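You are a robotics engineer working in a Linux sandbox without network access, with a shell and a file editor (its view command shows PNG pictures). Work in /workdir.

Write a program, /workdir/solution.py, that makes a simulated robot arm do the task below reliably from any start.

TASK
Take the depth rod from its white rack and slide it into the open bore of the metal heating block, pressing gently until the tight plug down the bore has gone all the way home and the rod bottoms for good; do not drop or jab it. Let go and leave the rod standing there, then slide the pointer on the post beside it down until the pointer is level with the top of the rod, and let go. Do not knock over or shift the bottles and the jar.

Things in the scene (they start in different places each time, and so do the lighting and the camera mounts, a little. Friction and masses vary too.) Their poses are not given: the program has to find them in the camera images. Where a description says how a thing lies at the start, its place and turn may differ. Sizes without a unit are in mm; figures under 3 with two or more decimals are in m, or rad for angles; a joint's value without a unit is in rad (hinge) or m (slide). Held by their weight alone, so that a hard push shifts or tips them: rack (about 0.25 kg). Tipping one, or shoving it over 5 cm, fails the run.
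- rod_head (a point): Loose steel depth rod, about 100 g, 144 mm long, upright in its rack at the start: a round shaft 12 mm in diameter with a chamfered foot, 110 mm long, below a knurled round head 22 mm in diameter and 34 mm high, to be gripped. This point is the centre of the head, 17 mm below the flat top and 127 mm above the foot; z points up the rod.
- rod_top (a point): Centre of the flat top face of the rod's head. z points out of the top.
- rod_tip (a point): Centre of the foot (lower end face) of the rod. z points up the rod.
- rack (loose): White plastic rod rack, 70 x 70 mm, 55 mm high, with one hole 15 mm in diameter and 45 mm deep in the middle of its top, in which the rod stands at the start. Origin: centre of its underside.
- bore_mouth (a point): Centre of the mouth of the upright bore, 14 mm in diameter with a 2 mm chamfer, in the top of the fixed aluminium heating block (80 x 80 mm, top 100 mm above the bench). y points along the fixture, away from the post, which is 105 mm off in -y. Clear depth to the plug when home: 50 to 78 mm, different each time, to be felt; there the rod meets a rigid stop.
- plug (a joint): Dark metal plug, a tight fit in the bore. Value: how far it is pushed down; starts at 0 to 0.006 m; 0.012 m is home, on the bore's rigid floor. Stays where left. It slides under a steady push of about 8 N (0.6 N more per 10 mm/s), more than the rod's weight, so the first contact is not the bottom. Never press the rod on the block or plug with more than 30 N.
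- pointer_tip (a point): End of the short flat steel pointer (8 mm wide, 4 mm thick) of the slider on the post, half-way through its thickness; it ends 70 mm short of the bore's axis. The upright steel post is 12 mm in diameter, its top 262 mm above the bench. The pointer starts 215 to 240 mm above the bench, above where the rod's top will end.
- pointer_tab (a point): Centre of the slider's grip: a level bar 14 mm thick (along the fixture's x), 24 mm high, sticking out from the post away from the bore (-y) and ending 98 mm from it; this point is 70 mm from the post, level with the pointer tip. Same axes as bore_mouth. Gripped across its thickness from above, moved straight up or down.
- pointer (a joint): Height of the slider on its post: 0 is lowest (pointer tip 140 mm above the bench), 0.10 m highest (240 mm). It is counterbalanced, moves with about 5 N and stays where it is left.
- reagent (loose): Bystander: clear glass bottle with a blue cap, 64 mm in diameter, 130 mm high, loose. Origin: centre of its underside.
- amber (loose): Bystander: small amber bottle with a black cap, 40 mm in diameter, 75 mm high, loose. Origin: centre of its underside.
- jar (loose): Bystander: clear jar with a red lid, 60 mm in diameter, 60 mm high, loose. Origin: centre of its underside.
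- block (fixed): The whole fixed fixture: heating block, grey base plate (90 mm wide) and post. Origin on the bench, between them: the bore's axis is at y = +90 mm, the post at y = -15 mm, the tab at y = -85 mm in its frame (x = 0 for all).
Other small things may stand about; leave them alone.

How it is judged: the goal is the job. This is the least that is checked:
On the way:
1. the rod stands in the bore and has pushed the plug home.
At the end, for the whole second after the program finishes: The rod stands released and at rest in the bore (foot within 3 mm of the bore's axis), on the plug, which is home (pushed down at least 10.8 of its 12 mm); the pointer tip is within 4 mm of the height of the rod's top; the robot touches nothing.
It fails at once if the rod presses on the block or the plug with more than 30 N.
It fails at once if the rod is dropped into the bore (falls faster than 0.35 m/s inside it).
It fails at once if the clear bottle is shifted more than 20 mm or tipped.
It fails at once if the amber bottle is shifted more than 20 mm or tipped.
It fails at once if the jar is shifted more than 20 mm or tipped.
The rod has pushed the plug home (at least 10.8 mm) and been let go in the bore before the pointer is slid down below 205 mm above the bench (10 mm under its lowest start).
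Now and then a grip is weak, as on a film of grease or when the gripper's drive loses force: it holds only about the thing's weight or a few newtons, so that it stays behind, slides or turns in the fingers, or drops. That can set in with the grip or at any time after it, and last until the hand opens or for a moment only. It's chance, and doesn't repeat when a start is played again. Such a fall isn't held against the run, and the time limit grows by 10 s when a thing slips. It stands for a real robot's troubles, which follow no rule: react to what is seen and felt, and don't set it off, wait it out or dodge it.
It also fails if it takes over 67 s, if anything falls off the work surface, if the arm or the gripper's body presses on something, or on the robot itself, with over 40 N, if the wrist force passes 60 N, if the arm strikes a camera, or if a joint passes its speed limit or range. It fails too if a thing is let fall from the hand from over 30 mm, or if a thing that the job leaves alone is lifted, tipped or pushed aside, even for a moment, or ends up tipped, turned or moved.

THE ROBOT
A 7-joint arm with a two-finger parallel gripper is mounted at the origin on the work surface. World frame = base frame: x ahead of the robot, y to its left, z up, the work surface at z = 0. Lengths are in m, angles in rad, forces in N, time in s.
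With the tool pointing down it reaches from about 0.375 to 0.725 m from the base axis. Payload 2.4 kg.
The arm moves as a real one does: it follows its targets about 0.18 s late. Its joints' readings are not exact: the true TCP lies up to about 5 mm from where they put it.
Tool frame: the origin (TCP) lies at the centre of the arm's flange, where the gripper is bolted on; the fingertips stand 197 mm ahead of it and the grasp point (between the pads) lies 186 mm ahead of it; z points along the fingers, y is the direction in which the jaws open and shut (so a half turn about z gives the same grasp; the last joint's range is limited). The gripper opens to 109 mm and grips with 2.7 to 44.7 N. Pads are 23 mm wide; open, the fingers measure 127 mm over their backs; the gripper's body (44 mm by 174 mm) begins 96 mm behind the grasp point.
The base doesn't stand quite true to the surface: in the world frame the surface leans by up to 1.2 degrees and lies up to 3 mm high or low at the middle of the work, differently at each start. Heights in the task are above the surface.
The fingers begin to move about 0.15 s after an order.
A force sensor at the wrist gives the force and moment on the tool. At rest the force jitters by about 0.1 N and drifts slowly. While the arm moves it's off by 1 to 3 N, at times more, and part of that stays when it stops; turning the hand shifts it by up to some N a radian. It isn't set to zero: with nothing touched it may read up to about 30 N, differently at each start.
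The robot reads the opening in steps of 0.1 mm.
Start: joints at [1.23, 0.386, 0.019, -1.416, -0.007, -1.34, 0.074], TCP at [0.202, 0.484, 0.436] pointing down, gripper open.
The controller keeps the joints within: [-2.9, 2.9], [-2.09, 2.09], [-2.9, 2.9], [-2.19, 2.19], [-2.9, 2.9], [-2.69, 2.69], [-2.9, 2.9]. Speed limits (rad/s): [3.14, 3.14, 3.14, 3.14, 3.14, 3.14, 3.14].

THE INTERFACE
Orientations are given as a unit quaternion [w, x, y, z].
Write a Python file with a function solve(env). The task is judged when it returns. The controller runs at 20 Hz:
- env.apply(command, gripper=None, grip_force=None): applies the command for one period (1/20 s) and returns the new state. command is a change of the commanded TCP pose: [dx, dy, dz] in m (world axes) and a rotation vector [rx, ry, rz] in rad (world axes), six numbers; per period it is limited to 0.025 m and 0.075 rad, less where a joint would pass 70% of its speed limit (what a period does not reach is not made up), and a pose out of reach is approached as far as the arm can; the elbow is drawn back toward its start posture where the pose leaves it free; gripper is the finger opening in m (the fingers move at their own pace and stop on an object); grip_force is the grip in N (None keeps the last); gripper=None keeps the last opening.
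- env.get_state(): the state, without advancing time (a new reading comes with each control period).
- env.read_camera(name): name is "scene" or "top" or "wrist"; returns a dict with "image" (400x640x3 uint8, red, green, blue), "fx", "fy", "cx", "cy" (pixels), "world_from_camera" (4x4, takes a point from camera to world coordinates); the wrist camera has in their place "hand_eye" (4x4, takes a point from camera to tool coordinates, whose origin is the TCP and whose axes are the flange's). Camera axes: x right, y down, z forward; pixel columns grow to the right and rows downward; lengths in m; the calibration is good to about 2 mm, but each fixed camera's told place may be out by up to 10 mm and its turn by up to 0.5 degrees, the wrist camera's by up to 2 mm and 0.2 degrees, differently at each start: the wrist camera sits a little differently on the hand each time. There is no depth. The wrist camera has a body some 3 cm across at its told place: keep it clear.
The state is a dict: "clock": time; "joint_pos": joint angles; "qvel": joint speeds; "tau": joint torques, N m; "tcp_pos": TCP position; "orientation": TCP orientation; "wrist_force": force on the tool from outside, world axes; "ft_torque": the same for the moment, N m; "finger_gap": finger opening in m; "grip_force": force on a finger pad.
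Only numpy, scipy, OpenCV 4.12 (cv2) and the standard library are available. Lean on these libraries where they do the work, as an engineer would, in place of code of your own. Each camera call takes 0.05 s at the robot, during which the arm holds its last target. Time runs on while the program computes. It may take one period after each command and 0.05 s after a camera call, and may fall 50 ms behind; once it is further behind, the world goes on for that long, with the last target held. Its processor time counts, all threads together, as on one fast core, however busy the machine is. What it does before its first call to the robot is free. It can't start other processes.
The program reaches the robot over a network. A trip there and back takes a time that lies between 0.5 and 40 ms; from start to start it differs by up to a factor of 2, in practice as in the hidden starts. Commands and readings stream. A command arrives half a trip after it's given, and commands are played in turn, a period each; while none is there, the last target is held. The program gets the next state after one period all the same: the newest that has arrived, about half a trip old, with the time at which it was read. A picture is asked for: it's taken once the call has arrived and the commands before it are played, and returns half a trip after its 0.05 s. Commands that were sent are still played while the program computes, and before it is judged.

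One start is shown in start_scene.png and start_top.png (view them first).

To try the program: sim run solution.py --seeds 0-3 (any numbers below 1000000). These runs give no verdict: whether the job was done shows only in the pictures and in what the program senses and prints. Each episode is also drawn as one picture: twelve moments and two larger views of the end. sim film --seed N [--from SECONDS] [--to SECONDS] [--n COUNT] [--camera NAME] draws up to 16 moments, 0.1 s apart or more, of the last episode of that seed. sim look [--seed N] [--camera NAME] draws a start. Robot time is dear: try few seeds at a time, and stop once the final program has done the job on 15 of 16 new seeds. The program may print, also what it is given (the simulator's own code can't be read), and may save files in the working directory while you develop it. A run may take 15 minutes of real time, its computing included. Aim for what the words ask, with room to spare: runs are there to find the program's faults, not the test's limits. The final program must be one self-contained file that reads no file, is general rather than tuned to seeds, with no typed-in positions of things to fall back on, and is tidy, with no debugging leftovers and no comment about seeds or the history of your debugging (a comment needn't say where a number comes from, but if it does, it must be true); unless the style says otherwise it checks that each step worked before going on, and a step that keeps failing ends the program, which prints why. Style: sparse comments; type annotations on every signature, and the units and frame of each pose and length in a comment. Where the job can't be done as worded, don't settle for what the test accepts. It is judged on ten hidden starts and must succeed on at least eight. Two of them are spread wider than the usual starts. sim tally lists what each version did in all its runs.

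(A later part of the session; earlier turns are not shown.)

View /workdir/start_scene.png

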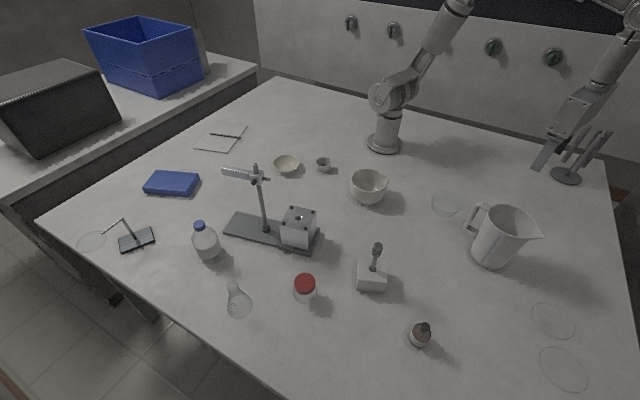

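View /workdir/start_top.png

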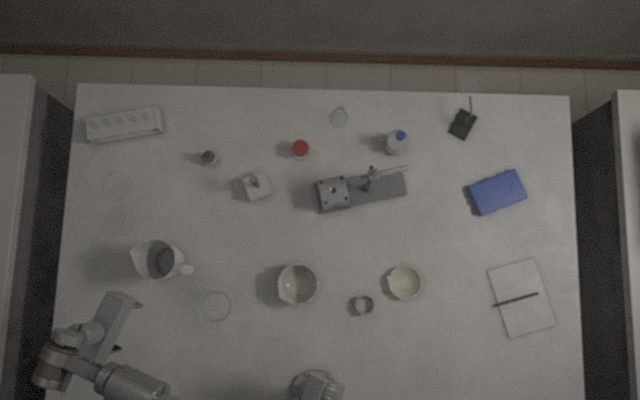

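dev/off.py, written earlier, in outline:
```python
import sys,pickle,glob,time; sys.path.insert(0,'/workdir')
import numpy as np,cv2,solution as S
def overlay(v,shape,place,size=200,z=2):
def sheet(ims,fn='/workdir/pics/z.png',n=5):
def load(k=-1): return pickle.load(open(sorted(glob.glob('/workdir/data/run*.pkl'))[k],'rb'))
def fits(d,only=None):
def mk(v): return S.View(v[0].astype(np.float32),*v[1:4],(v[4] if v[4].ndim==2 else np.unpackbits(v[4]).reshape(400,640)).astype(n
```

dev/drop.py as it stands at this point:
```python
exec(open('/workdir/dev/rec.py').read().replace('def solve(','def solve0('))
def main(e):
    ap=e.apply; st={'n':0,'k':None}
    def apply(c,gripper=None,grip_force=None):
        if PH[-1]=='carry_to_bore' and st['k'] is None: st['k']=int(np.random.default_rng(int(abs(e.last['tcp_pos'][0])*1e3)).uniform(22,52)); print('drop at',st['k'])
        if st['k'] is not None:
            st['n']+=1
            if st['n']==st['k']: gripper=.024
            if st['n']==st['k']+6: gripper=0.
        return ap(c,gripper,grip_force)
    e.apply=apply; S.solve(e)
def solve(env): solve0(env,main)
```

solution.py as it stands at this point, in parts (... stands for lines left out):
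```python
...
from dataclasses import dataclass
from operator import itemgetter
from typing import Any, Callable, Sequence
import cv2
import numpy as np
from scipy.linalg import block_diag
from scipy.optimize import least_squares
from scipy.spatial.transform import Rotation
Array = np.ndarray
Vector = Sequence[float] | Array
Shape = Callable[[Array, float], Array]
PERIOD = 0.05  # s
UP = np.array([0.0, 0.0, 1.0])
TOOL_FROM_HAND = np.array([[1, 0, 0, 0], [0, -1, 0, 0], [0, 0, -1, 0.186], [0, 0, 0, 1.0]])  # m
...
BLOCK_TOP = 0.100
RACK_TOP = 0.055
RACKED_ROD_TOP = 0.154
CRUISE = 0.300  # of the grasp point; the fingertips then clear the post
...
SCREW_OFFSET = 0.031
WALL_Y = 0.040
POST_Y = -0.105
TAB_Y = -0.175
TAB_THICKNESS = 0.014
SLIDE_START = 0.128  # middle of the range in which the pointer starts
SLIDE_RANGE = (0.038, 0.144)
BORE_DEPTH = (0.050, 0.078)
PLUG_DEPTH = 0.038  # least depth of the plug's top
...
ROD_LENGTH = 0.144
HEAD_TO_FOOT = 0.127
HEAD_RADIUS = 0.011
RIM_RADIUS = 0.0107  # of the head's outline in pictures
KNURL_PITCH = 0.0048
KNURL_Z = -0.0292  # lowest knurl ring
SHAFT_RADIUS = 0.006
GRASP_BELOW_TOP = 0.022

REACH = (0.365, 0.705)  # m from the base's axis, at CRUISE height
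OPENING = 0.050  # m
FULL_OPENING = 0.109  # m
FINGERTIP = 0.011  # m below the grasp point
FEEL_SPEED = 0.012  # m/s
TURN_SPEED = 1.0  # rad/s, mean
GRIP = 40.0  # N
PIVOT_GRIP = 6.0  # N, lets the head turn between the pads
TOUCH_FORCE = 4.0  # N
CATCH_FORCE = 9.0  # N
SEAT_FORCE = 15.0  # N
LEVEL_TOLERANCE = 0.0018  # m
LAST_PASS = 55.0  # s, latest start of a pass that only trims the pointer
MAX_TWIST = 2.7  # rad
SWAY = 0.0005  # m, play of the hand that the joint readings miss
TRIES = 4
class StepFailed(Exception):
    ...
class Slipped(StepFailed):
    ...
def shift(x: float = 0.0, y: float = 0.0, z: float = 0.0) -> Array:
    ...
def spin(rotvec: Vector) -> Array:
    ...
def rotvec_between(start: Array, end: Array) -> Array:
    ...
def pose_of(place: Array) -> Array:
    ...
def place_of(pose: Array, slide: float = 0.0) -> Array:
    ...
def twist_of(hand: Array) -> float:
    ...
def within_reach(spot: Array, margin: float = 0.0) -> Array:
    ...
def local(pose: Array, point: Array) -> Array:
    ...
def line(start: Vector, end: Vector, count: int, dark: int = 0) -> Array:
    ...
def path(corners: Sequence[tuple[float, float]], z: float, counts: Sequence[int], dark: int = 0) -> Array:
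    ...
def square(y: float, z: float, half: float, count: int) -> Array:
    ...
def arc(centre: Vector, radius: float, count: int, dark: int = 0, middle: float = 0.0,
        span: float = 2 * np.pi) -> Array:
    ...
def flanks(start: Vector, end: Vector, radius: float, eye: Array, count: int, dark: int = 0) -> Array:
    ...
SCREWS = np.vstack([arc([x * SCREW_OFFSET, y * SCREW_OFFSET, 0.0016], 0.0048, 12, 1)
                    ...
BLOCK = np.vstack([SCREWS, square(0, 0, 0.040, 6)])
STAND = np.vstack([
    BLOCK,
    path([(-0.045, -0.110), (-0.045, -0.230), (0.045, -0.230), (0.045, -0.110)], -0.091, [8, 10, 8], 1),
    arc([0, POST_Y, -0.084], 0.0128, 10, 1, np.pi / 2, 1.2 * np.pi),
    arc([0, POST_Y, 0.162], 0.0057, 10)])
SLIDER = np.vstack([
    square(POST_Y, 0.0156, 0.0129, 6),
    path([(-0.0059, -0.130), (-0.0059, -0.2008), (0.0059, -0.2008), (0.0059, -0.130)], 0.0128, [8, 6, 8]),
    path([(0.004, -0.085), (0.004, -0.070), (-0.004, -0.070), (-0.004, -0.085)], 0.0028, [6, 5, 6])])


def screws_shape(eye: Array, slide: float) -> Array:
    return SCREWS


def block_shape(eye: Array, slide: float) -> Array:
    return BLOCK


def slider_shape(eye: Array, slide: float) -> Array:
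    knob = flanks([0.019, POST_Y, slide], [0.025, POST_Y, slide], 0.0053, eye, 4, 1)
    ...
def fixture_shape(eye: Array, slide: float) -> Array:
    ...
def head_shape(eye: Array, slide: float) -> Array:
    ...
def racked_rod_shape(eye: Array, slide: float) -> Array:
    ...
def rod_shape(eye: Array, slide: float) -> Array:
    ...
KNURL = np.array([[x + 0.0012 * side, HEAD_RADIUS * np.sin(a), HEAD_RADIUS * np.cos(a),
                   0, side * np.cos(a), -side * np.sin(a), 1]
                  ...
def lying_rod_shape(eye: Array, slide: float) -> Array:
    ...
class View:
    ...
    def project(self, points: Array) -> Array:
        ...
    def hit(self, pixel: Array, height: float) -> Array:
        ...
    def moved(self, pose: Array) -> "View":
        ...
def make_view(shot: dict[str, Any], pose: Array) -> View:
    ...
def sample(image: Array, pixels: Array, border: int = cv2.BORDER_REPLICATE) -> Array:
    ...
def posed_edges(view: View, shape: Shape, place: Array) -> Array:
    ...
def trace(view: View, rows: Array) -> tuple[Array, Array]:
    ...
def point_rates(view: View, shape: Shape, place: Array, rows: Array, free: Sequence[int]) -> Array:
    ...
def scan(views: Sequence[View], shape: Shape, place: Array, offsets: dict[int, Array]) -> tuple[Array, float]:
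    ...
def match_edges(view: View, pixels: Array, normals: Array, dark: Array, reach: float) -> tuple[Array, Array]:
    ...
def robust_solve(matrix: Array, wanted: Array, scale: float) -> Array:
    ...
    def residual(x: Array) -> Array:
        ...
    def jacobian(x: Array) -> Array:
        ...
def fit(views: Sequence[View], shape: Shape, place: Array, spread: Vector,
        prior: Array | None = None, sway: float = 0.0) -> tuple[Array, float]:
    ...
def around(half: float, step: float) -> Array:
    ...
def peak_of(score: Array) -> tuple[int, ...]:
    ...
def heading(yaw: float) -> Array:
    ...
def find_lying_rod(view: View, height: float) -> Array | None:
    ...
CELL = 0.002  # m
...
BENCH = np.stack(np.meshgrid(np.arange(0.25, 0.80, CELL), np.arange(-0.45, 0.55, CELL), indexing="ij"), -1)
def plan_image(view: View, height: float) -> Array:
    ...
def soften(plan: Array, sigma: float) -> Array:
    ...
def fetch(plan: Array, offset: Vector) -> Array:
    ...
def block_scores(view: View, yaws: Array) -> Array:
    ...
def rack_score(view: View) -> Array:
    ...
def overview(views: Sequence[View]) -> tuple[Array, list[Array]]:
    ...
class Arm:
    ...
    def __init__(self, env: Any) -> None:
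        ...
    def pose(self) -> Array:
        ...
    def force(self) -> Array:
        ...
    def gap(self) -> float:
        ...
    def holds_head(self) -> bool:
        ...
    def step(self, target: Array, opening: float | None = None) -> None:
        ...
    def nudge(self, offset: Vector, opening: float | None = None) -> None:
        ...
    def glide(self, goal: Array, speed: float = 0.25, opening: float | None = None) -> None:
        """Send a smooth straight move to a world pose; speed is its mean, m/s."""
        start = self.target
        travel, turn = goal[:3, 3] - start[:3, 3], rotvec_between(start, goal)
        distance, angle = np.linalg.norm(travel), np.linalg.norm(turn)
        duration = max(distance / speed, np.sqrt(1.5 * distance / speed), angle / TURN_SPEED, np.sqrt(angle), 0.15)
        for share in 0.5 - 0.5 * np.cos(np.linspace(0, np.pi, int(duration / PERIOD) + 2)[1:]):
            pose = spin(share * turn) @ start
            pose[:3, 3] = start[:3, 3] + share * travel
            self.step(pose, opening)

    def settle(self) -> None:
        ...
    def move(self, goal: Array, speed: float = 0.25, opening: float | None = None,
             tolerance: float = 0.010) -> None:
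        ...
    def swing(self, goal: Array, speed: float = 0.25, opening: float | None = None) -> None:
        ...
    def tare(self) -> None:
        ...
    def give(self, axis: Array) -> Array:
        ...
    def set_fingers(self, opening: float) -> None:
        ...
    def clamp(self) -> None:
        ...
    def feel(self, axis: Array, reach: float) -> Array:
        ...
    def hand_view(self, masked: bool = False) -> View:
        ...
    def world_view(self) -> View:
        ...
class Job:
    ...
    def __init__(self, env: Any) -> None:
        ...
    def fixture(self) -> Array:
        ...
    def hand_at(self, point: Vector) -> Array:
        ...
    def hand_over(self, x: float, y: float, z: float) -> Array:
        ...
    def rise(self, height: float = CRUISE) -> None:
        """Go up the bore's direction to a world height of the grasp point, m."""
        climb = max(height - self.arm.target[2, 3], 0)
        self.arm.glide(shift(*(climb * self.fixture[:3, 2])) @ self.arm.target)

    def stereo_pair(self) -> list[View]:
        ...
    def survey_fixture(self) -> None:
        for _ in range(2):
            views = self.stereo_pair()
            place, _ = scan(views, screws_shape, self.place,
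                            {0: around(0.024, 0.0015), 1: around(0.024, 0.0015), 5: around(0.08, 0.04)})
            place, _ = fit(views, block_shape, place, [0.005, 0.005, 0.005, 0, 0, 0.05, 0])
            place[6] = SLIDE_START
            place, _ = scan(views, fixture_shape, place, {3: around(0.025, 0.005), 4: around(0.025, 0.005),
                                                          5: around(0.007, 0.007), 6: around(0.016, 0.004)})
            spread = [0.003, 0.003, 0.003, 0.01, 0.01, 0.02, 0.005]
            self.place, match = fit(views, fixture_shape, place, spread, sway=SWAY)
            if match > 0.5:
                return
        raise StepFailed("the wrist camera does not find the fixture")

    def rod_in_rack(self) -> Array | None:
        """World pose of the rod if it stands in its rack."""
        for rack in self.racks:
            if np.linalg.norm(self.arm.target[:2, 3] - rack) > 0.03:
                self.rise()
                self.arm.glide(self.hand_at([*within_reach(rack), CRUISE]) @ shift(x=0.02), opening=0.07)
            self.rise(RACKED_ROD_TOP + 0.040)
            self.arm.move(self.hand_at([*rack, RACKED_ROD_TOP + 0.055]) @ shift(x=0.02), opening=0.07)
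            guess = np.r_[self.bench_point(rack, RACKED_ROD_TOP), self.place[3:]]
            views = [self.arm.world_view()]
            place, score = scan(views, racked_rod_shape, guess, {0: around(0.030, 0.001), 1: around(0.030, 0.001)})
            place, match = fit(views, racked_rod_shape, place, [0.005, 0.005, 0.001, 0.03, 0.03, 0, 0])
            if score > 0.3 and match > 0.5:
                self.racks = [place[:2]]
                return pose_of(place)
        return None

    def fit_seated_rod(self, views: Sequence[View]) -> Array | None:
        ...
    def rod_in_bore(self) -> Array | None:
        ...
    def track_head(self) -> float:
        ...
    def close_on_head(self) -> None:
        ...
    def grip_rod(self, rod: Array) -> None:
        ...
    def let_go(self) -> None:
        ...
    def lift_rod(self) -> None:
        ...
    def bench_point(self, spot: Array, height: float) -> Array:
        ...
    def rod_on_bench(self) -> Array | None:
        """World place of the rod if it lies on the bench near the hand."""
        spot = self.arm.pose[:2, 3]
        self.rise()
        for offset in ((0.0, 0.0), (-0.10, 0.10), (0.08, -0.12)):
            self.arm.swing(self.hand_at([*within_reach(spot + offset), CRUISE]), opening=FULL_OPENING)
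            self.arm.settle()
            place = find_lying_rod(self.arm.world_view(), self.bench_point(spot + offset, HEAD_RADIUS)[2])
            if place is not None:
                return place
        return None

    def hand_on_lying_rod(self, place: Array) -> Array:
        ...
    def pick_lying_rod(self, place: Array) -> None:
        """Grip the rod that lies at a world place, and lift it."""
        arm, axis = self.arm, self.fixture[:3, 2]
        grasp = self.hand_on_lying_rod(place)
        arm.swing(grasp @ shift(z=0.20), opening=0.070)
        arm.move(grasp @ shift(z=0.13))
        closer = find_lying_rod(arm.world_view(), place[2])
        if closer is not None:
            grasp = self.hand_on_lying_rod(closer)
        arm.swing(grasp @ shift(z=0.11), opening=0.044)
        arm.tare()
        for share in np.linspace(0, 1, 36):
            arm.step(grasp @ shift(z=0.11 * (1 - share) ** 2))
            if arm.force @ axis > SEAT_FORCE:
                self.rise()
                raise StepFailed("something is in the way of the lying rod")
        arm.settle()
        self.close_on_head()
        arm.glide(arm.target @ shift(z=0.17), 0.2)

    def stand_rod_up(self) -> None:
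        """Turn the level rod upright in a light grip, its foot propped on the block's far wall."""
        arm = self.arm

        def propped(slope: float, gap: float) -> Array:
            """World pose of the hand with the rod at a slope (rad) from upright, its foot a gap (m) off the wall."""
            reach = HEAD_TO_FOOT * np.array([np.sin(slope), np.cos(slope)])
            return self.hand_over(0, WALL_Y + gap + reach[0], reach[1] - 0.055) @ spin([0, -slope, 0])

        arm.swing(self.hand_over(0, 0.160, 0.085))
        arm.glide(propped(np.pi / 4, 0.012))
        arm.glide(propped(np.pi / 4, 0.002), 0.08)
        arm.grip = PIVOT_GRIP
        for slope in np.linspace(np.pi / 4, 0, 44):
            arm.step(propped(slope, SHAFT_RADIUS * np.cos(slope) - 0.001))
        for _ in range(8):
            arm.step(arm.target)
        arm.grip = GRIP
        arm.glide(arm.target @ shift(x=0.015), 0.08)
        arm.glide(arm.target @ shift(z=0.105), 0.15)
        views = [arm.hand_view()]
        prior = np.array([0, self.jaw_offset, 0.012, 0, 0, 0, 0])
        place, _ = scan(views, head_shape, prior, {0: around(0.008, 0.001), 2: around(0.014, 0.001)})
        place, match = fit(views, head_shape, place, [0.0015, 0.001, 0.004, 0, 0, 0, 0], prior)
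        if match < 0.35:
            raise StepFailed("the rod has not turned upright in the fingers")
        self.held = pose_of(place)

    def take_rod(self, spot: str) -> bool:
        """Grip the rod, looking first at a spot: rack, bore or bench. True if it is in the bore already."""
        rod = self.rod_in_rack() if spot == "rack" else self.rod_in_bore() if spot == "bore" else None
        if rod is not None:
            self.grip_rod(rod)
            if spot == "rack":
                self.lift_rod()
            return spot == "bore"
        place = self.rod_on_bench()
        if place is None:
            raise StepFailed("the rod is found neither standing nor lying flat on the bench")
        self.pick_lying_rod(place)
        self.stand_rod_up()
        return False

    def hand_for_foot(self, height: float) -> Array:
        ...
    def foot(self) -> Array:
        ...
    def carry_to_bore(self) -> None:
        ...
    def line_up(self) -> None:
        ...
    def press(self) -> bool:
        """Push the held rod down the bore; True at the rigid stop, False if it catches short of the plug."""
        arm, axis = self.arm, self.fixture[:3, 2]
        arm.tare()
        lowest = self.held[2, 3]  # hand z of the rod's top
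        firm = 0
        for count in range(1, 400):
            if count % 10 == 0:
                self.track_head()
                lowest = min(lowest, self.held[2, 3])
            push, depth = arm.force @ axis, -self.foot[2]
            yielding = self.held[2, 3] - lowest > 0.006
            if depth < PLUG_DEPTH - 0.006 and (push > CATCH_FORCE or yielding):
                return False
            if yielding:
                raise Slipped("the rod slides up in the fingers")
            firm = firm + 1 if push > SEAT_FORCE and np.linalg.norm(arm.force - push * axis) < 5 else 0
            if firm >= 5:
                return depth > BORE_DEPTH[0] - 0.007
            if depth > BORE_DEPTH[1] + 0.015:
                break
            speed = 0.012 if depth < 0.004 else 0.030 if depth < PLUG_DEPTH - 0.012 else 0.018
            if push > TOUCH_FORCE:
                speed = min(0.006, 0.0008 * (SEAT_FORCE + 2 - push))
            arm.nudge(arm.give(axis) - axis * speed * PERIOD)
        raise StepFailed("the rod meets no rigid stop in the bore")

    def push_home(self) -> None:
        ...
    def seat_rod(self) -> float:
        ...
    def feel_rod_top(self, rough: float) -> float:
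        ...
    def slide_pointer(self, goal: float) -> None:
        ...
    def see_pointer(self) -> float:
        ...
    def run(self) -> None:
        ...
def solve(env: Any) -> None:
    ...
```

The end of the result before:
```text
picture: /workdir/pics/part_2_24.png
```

```bash
cd /workdir; sim film --seed 24 --from 27.5 --to 37 --n 16 --camera scene; cd dev; python3 -c "
from off import *
from scipy.spatial.transform import Rotation as Ro
np.set_printoptions(precision=2)
d=ld(106060); L=[l for l in d['log'] if 17<l[2]['clock']<37.2]; f0=L[-1][2]['wrist_force']
for c,g,s,ph in L[::8]: print(ph[:6],round(s['clock'],1),s['joint_pos'],s['tcp_pos']*1000,np.degrees(Ro.from_quat(s['orientation'],scalar_first=True).as_euler('ZYX')).round(),s['wrist_force']-f0,round(s['grip_force']))
print(d['fits'][1][3])"
```

View /workdir/pics/part_3_24.png

```text
picture: /workdir/pics/part_3_24.png
rod_on 17.0 [ 0.24  0.48  0.07 -1.17 -0.02 -1.49 -1.27] [563.48 124.35 472.41] [ 90.  -1. 179.] [-0.77 -1.54  0.74] 0
rod_on 17.4 [ 0.23  0.47  0.07 -1.13 -0.02 -1.52 -1.27] [563.43 124.69 486.08] [ 90.  -1. 179.] [-1.24 -0.47  0.33] 0
pick_l 18.2 [ 0.24  0.47  0.07 -1.13 -0.02 -1.52 -1.26] [563.47 124.88 486.39] [ 89.  -1. 179.] [-1.38  0.05 -0.1 ] 0
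pick_l 18.6 [ 0.26  0.47  0.02 -1.15  0.   -1.5  -1.02] [561.19 120.72 479.96] [ 74.  -1. 179.] [-0.87  1.18  0.21] 0
pick_l 19.0 [ 0.31  0.48 -0.09 -1.2   0.04 -1.45 -0.53] [554.37 112.55 467.38] [ 44.  -1. 179.] [-0.44  1.65  0.33] 0
pick_l 19.4 [ 0.36  0.49 -0.19 -1.24  0.08 -1.41 -0.01] [549.32 104.55 452.77] [ 11.  -1. 180.] [1.11 2.96 0.68] 0
pick_l 19.8 [ 0.38  0.49 -0.22 -1.26  0.09 -1.39  0.28] [547.   100.31 444.62] [ -6.  -1. 180.] [ 1.19  2.87 -0.09] 0
pick_l 20.2 [ 0.37  0.49 -0.22 -1.27  0.09 -1.38  0.42] [546.27  98.36 439.22] [-15.  -1. 180.] [1.76 3.06 1.33] 0
pick_l 20.6 [ 0.39  0.5  -0.27 -1.3   0.13 -1.35  0.82] [543.55  88.59 428.98] [ -40.   -1. -180.] [ 1.82  2.2  -0.06] 0
pick_l 21.0 [ 0.42  0.52 -0.36 -1.33  0.19 -1.32  1.35] [539.08  76.64 414.3 ] [ -74.    0. -180.] [4.73 1.   1.49] 0
pick_l 21.4 [ 0.43  0.53 -0.41 -1.37  0.22 -1.28  1.78] [534.55  66.93 402.47] [-101.    1. -180.] [ 4.44 -0.13 -0.02] 0
pick_l 21.8 [ 0.42  0.52 -0.39 -1.39  0.22 -1.26  1.95] [533.22  64.44 393.35] [-111.    1. -180.] [4.72 0.04 0.82] 0
pick_l 22.2 [ 0.39  0.55 -0.33 -1.49  0.21 -1.13  1.96] [532.89  64.76 345.99] [-111.    1. -180.] [4.41 0.45 0.28] 0
pick_l 22.6 [ 0.36  0.56 -0.28 -1.52  0.18 -1.08  1.97] [533.51  65.06 326.58] [-111.    1. -180.] [4.32 0.33 0.11] 0
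pick_l 23.5 [ 0.34  0.54 -0.24 -1.53  0.16 -1.07  2.  ] [533.13  63.88 325.4 ] [-112.    1. -180.] [ 4.02  0.13 -0.29] 0
pick_l 23.9 [ 0.31  0.55 -0.23 -1.56  0.16 -1.03  2.06] [532.08  53.87 310.03] [-116.    1. -180.] [ 4.54 -0.11  0.57] 0
pick_l 24.3 [ 0.29  0.57 -0.19 -1.6   0.15 -0.97  2.07] [532.42  53.97 285.14] [-116.    1. -180.] [ 5.29  0.11 -0.03] 0
pick_l 24.7 [ 0.27  0.62 -0.16 -1.64  0.14 -0.88  2.07] [532.77  54.55 246.71] [-116.    1. -180.] [ 4.74 -0.56  0.68] 0
pick_l 25.1 [ 0.25  0.65 -0.13 -1.67  0.13 -0.81  2.08] [532.98  55.01 219.38] [-116.    1. -180.] [ 4.83 -0.67  0.41] 0
pick_l 25.5 [ 0.24  0.67 -0.11 -1.69  0.12 -0.78  2.09] [533.1   55.28 203.49] [-116.    1. -180.] [ 4.29 -0.75  0.13] 0
pick_l 25.9 [ 0.23  0.68 -0.1  -1.69  0.11 -0.76  2.1 ] [533.14  55.36 198.68] [-116.    1. -180.] [ 4.32 -0.25  0.76] 0
pick_l 26.3 [ 0.22  0.68 -0.09 -1.69  0.1  -0.76  2.1 ] [533.07  55.36 197.28] [-116.    1. -180.] [ 4.41 -0.28  0.69] 0
pick_l 26.7 [ 0.21  0.67 -0.08 -1.7   0.09 -0.76  2.11] [533.1   55.37 198.27] [-116.    1. -180.] [ 4.42 -0.18 -0.11] 40
pick_l 27.1 [ 0.21  0.66 -0.07 -1.7   0.08 -0.78  2.12] [531.95  55.04 206.93] [-116.    1.  180.] [ 4.13  0.36 -1.24] 25
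pick_l 27.5 [ 0.21  0.56 -0.07 -1.63  0.06 -0.94  2.13] [531.99  53.94 276.99] [-116.    1. -180.] [ 3.48 -0.22 -0.35] 40
pick_l 27.9 [ 0.2   0.47 -0.06 -1.53  0.05 -1.13  2.15] [531.03  52.49 353.23] [-116.    1. -180.] [ 3.64 -0.74  0.62] 40
stand_ 28.3 [ 0.18  0.45 -0.03 -1.51  0.03 -1.16  2.1 ] [530.95  52.64 368.9 ] [-112.    1. -180.] [ 3.98  0.31 -0.72] 40
stand_ 28.7 [ 0.13  0.43  0.05 -1.54 -0.   -1.16  1.76] [525.28  53.84 369.53] [ -90.    1. -180.] [ 4.82  0.66 -0.6 ] 40
stand_ 29.1 [ 0.06  0.4   0.16 -1.58 -0.04 -1.16  1.22] [516.5   56.87 369.59] [ -57.    1. -180.] [4.38 2.81 0.07] 40
stand_ 29.5 [ 0.02  0.38  0.23 -1.62 -0.08 -1.16  0.75] [507.78  60.43 369.65] [ -28.    1. -180.] [ 3.36  2.7  -0.79] 40
stand_ 29.9 [ 0.02  0.37  0.24 -1.63 -0.08 -1.16  0.54] [503.76  61.47 369.46] [ -15.    1. -180.] [ 2.18  2.89 -1.18] 40
stand_ 30.3 [ 0.02  0.36  0.24 -1.65 -0.08 -1.16  0.33] [498.12  63.33 368.93] [  -3.    1. -180.] [ 1.14  3.28 -0.08] 40
stand_ 30.7 [-0.01  0.33  0.3  -1.69 -0.1  -1.13 -0.15] [486.68  65.77 368.98] [  26.    0. -180.] [ 0.09  2.91 -0.4 ] 40
stand_ 31.1 [-0.05  0.3   0.35 -1.74 -0.1  -1.11 -0.71] [473.52  67.18 369.03] [  60.   -1. -180.] [ 0.72  0.94 -0.29] 40
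stand_ 31.5 [-0.07  0.28  0.36 -1.77 -0.1  -1.1  -1.13] [464.85  65.93 369.03] [ 83.  -1. 180.] [-0.81  0.3  -1.06] 40
stand_ 31.9 [-0.09  0.28  0.33 -1.78 -0.01 -1.07 -1.33] [462.5   55.2  364.74] [ 89.  -5. 180.] [-0.47  0.13 -0.43] 40
stand_ 32.3 [-0.41  0.39  0.34 -1.81  0.45 -1.06 -1.89] [464.   -34.26 309.99] [  89.  -30. -179.] [-0.52 -0.39  2.91] 40
stand_ 32.7 [-0.58  0.52  0.36 -1.81  0.65 -1.14 -2.16] [462.34 -83.08 263.94] [  89.  -45. -180.] [-1.41 -1.96  2.38] 40
stand_ 33.1 [-0.57  0.54  0.34 -1.79  0.66 -1.16 -2.19] [463.51 -89.11 261.02] [  89.  -46. -180.] [-0.17 -0.36 -0.99] 6
stand_ 33.5 [-0.5   0.47  0.29 -1.78  0.58 -1.15 -2.1 ] [463.67 -81.99 286.77] [  89.  -39. -180.] [-1.16 -0.01 -0.59] 6
stand_ 33.9 [-0.41  0.41  0.23 -1.76  0.48 -1.13 -1.99] [463.08 -76.12 312.36] [  89.  -30. -180.] [-0.3  -0.38 -1.03] 6
stand_ 34.3 [-0.32  0.37  0.18 -1.75  0.35 -1.11 -1.88] [463.36 -66.41 331.99] [  89.  -22. -180.] [-0.71  0.52 -1.08] 6
stand_ 34.7 [-0.22  0.34  0.13 -1.74  0.22 -1.09 -1.76] [463.1  -58.21 345.33] [ 89. -14. 180.] [-1.37 -0.8  -0.82] 6
stand_ 35.1 [-0.12  0.32  0.09 -1.75  0.08 -1.07 -1.64] [464.19 -49.17 353.32] [ 89.  -6. 179.] [-0.78 -0.12 -0.43] 6
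stand_ 35.5 [-0.07  0.32  0.05 -1.75  0.01 -1.06 -1.58] [463.01 -46.61 354.13] [ 89.  -1. 179.] [-0.88 -0.35 -0.81] 6
stand_ 35.9 [-0.05  0.32  0.04 -1.75  0.   -1.06 -1.57] [462.57 -42.58 354.18] [ 89.  -1. 179.] [-0.91 -0.33 -0.06] 40
stand_ 36.3 [-0.02  0.32  0.03 -1.76  0.01 -1.06 -1.55] [462.04 -32.69 353.99] [ 89.  -1. 180.] [-0.41  0.14 -1.32] 40
stand_ 36.7 [-0.02  0.29  0.03 -1.68  0.01 -1.16 -1.55] [462.68 -33.14 393.82] [ 89.  -1. 180.] [-0.79 -0.09 -1.33] 40
stand_ 37.1 [-0.02  0.25  0.03 -1.58  0.01 -1.31 -1.55] [462.2  -33.4  446.91] [ 89.  -1. 180.] [0. 0. 0.] 40
(array([ 0.47, -0.09,  0.09,  0.02, -0.01,  0.  ,  0.12]), 0.6567164179104478)
```

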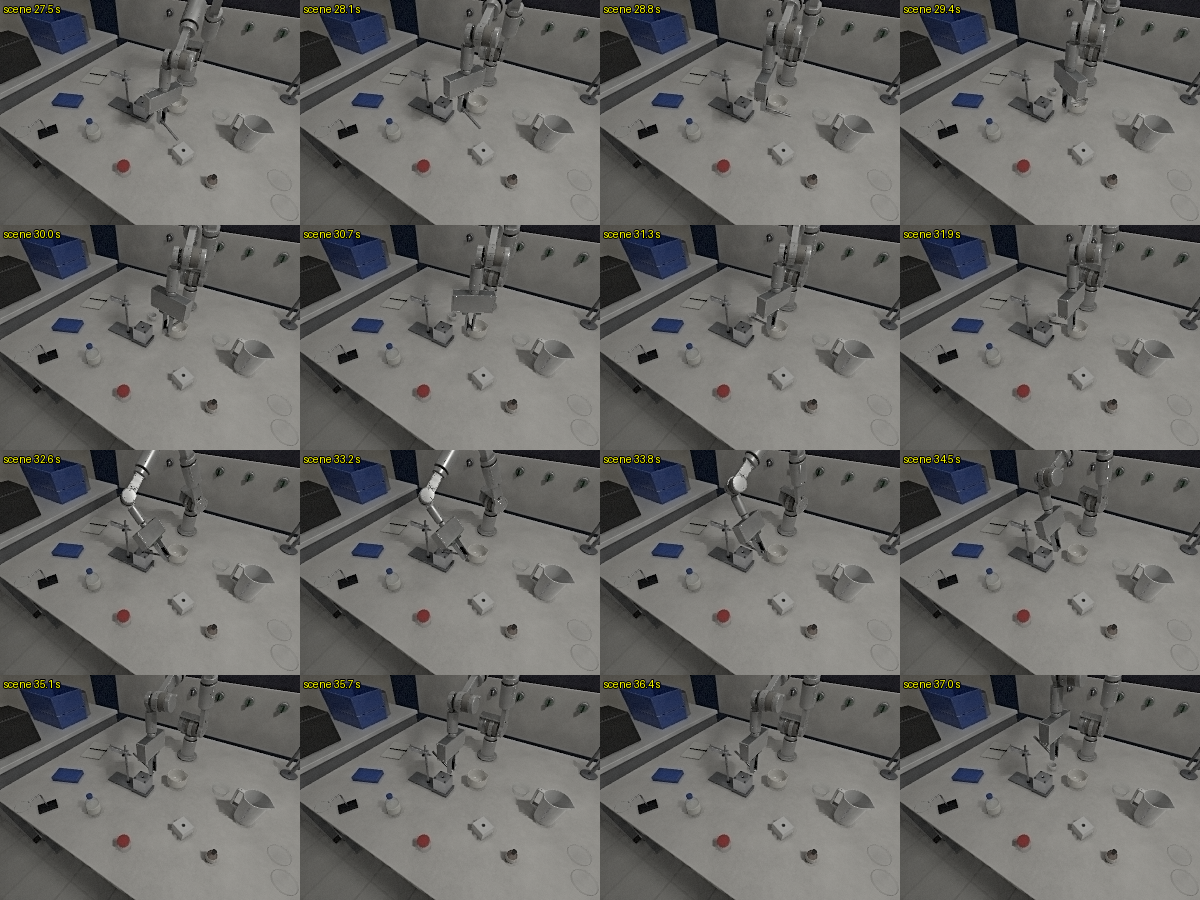

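```bash
cd /workdir; python3 - <<'E'
s=open('solution.py').read()
def R(a,b):
    global s
    assert s.count(a)==1,(s.count(a),a)
    s=s.replace(a,b)
a=s.index("    def swing");b=s.index("    def tare"); s=s[:a]+s[b:]
s=s.replace("arm.swing(","arm.glide(")
R('''        distance, angle = np.linalg.norm(travel), np.linalg.norm(turn)
''','''        if abs(turn[2]) > 2 and turn[2] * (twist_of(goal) - twist_of(start)) < 0:
            turn *= 1 - 2 * np.pi / np.linalg.norm(turn)  # the short way round is beyond the last joint's range
        distance, angle = np.linalg.norm(travel), np.linalg.norm(turn)
''')
R("TURN_SPEED = 1.0","TURN_SPEED = 0.94")
R("reach[1] - 0.055","reach[1] - 0.040")
R('''        arm.glide(self.hand_over(0, 0.160, 0.085))
        arm.glide(propped(np.pi / 4, 0.012))
''','''        arm.glide(self.hand_over(0, 0.200, 0.085))
        arm.move(propped(np.pi / 4, 0.025), 0.15)
''')
R("np.linspace(np.pi / 4, 0, 44)","np.linspace(np.pi / 4, 0, 36)")
a=s.index("        arm.grip = GRIP\n");b=s.index("    def take_rod")
s=s[:a]+'''        arm.grip = GRIP
        foot_x = local(arm.pose, self.hand_over(0, WALL_Y + SHAFT_RADIUS, -0.045)[:3, 3])[0]
        arm.glide(arm.target @ shift(x=0.015), 0.08)
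        arm.glide(arm.target @ shift(z=0.090), 0.15)
        views = [arm.hand_view()]
        prior = np.array([0, self.jaw_offset, 0.012, 0, -foot_x / ROD_LENGTH, 0, 0])
        place, _ = scan(views, head_shape, prior, {0: around(0.008, 0.001), 2: around(0.014, 0.001)})
        place[4] = (place[0] - foot_x) / ROD_LENGTH
        place, match = fit(views, head_shape, place, [0.0015, 0.001, 0.004, 0, 0, 0, 0], prior)
        if match < 0.45:
            raise StepFailed("the rod has not turned upright in the fingers")
        self.held = pose_of(place)

'''+s[b:]
R("speed = 0.012 if depth < 0.004 else 0.030 if depth < PLUG_DEPTH - 0.012 else 0.018","speed = 0.012 if depth < 0.008 else 0.018")
open('solution.py','w').write(s)
E
sim run dev/drop.py --seeds 23-24 | grep -v -e drawn;  sim run dev/drop.py --seeds 26-26 | grep -v -e drawn; cd dev; python3 -c "
from off import *
f=lambda sh,ph: ph in('stand_rod_up','line_up') and sh!='block_shape'
sheet(sum([fits(load(k),f)[:5] for k in(-3,-2,-1)],[]),n=5)"
```

View /workdir/pics/z.png

```text
seed 23: ran (66.89 s, 1.32 s of it while the program computed)
  peaks (forces smoothed over 0.04 s; joint_speed as a share of its limit): {'wrist_N': 15.94, 'joint_speed': 0.6}
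  printed:
    drop at 26
    the rod has left the fingers; taking it anew
    done: depth 56.0 mm, pointer +0.4 mm off level
    survey_fixture@0.0 seat_rod@6.1 take_rod@6.1 rod_in_rack@6.1 grip_rod@9.4 lift_rod@11.9 carry_to_bore@13.0 let_go@14.8 take_rod@15.6 rod_on_bench@15.6 pick_lying_rod@16.7 stand_rod_up@26.7 carry_to_bore@36.3 line_up@37.9 push_home@41.2 press@41.2 let_go@48.8 feel_rod_top@49.4 slide_pointer@55.2 let_go@61.2 see_pointer@61.9
    match bloc:0.89 fixt:0.68 rack:0.86 head:0.62 head:0.65 lyin:0.68 lyin:0.80 head:0.73 head:0.79 rod_:0.72 bloc:0.75 head:0.77 slid:0.55 fixt:0.68 head:0.81
    /workdir/data/run1799220417420.pkl
seed 24: ran (67.43 s, 1.43 s of it while the program computed)
  peaks (forces smoothed over 0.04 s; joint_speed as a share of its limit): {'wrist_N': 16.13, 'joint_speed': 0.6}
  printed:
    drop at 27
    the rod has left the fingers; taking it anew
    done: depth 59.1 mm, pointer -0.2 mm off level
    survey_fixture@0.0 seat_rod@6.6 take_rod@6.6 rod_in_rack@6.6 grip_rod@10.0 lift_rod@12.6 carry_to_bore@13.7 let_go@15.6 take_rod@16.4 rod_on_bench@16.4 pick_lying_rod@17.6 stand_rod_up@27.7 carry_to_bore@37.4 line_up@38.9 push_home@42.2 press@42.2 let_go@49.5 feel_rod_top@50.2 slide_pointer@55.6 let_go@61.6 see_pointer@62.3
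    match bloc:0.92 fixt:0.66 rack:0.80 head:0.69 head:0.67 lyin:0.91 lyin:0.87 head:0.75 head:0.65 rod_:0.73 bloc:0.79 head:0.71 slid:0.46 fixt:0.67 head:0.75
    /workdir/data/run1799220415061.pkl
2 run
seed 26: ran (29.49 s, 1.74 s of it while the program computed)
  peaks (forces smoothed over 0.04 s; joint_speed as a share of its limit): {'wrist_N': 1.52, 'joint_speed': 0.4}
  printed:
    the rod stays behind in the rack; taking it anew
    drop at 23
    the rod has left the fingers; taking it anew
    stopped: the rod is found neither standing nor lying flat on the bench
    survey_fixture@0.0 seat_rod@6.3 take_rod@6.3 rod_in_rack@6.3 grip_rod@9.9 lift_rod@12.5 let_go@14.2 take_rod@14.8 rod_in_rack@14.8 grip_rod@16.6 lift_rod@19.2 carry_to_bore@20.3 let_go@21.9 take_rod@22.7 rod_on_bench@22.7
    match bloc:0.96 fixt:0.69 rack:0.80 head:0.58 head:0.71 rack:0.80 head:0.54 head:0.60 lyin:0.09 lyin:0.06 lyin:0.31
    /workdir/data/run1799220471638.pkl
1 run
stand_rod_up head_shape 37.4 [0.0054 0.0007 0.005  0.     0.0426 0.     0.    ] 0.75
line_up head_shape 39.0 [0.0054 0.0007 0.0052 0.     0.0426 0.     0.    ] 0.65
line_up rod_shape 41.5 [0.0055 0.0003 0.0041 0.0048 0.0701 0.     0.    ] 0.73
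stand_rod_up head_shape 36.3 [ 0.0056 -0.0013  0.0045  0.      0.0479  0.      0.    ] 0.73
line_up head_shape 38.0 [ 0.0056 -0.0013  0.0045  0.      0.0479  0.      0.    ] 0.79
line_up rod_shape 40.4 [ 0.0059 -0.0012  0.005  -0.0006  0.083   0.      0.    ] 0.72
```

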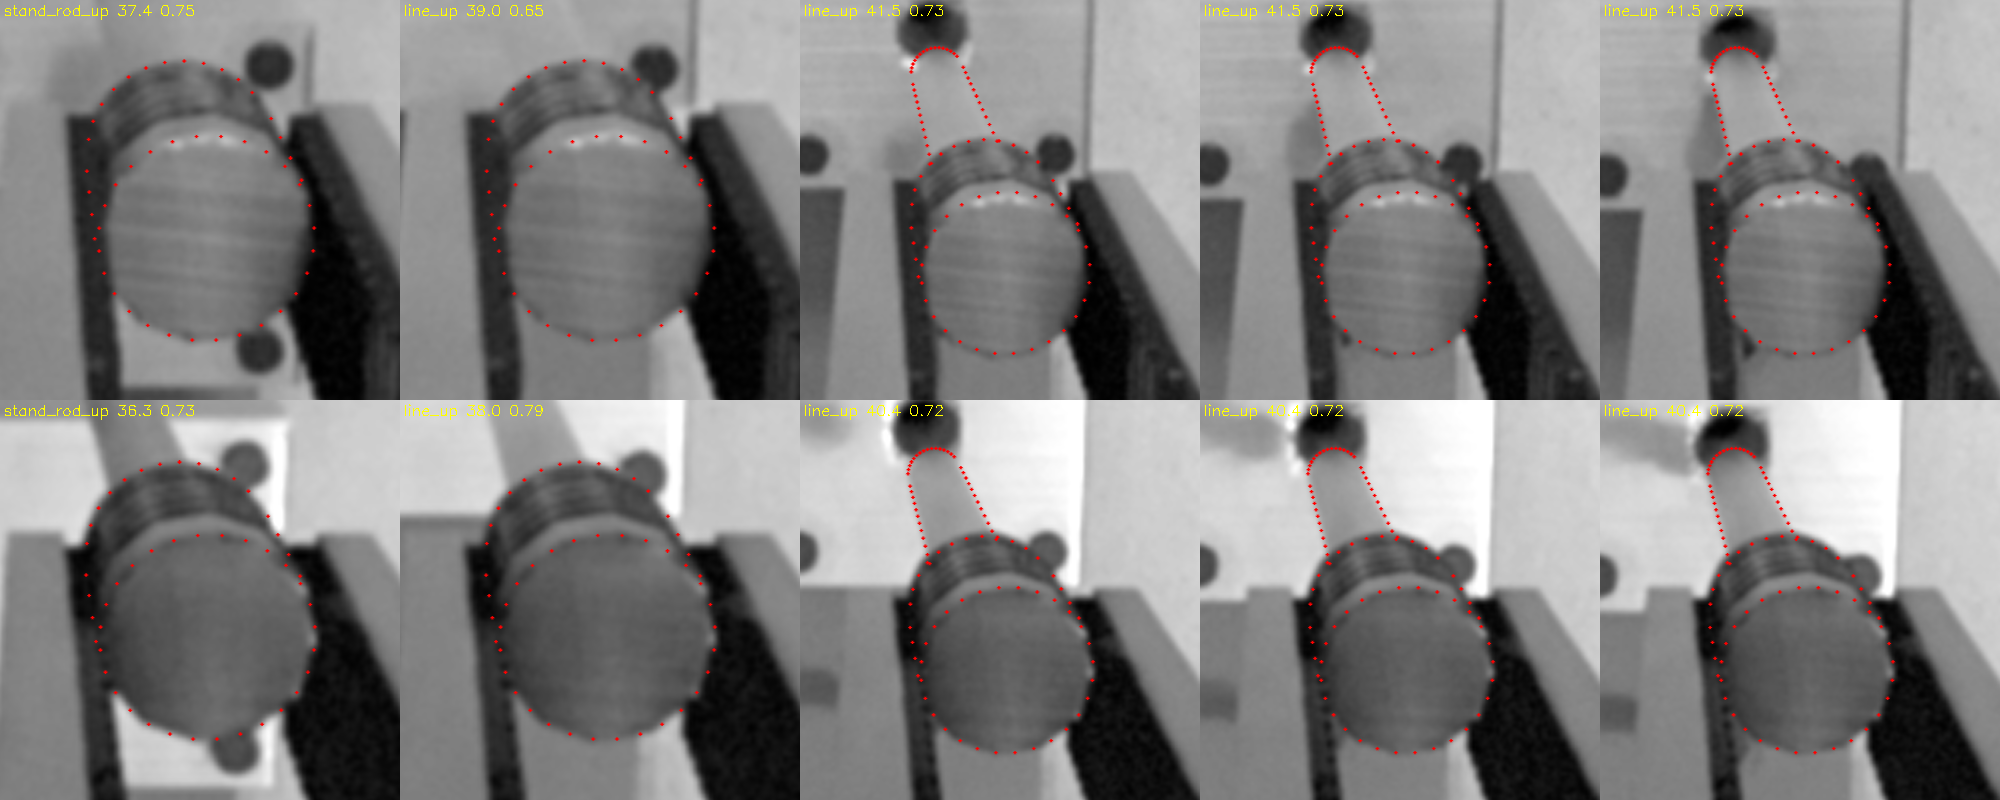

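View /workdir/pics/film_49_26.png

```bash
ls /workdir/pics | grep _26
```

```text
The path /workdir/pics/film_49_26.png does not exist. Please provide a valid path.
```

```text
film_50_26.png
```

View /workdir/pics/film_50_26.png

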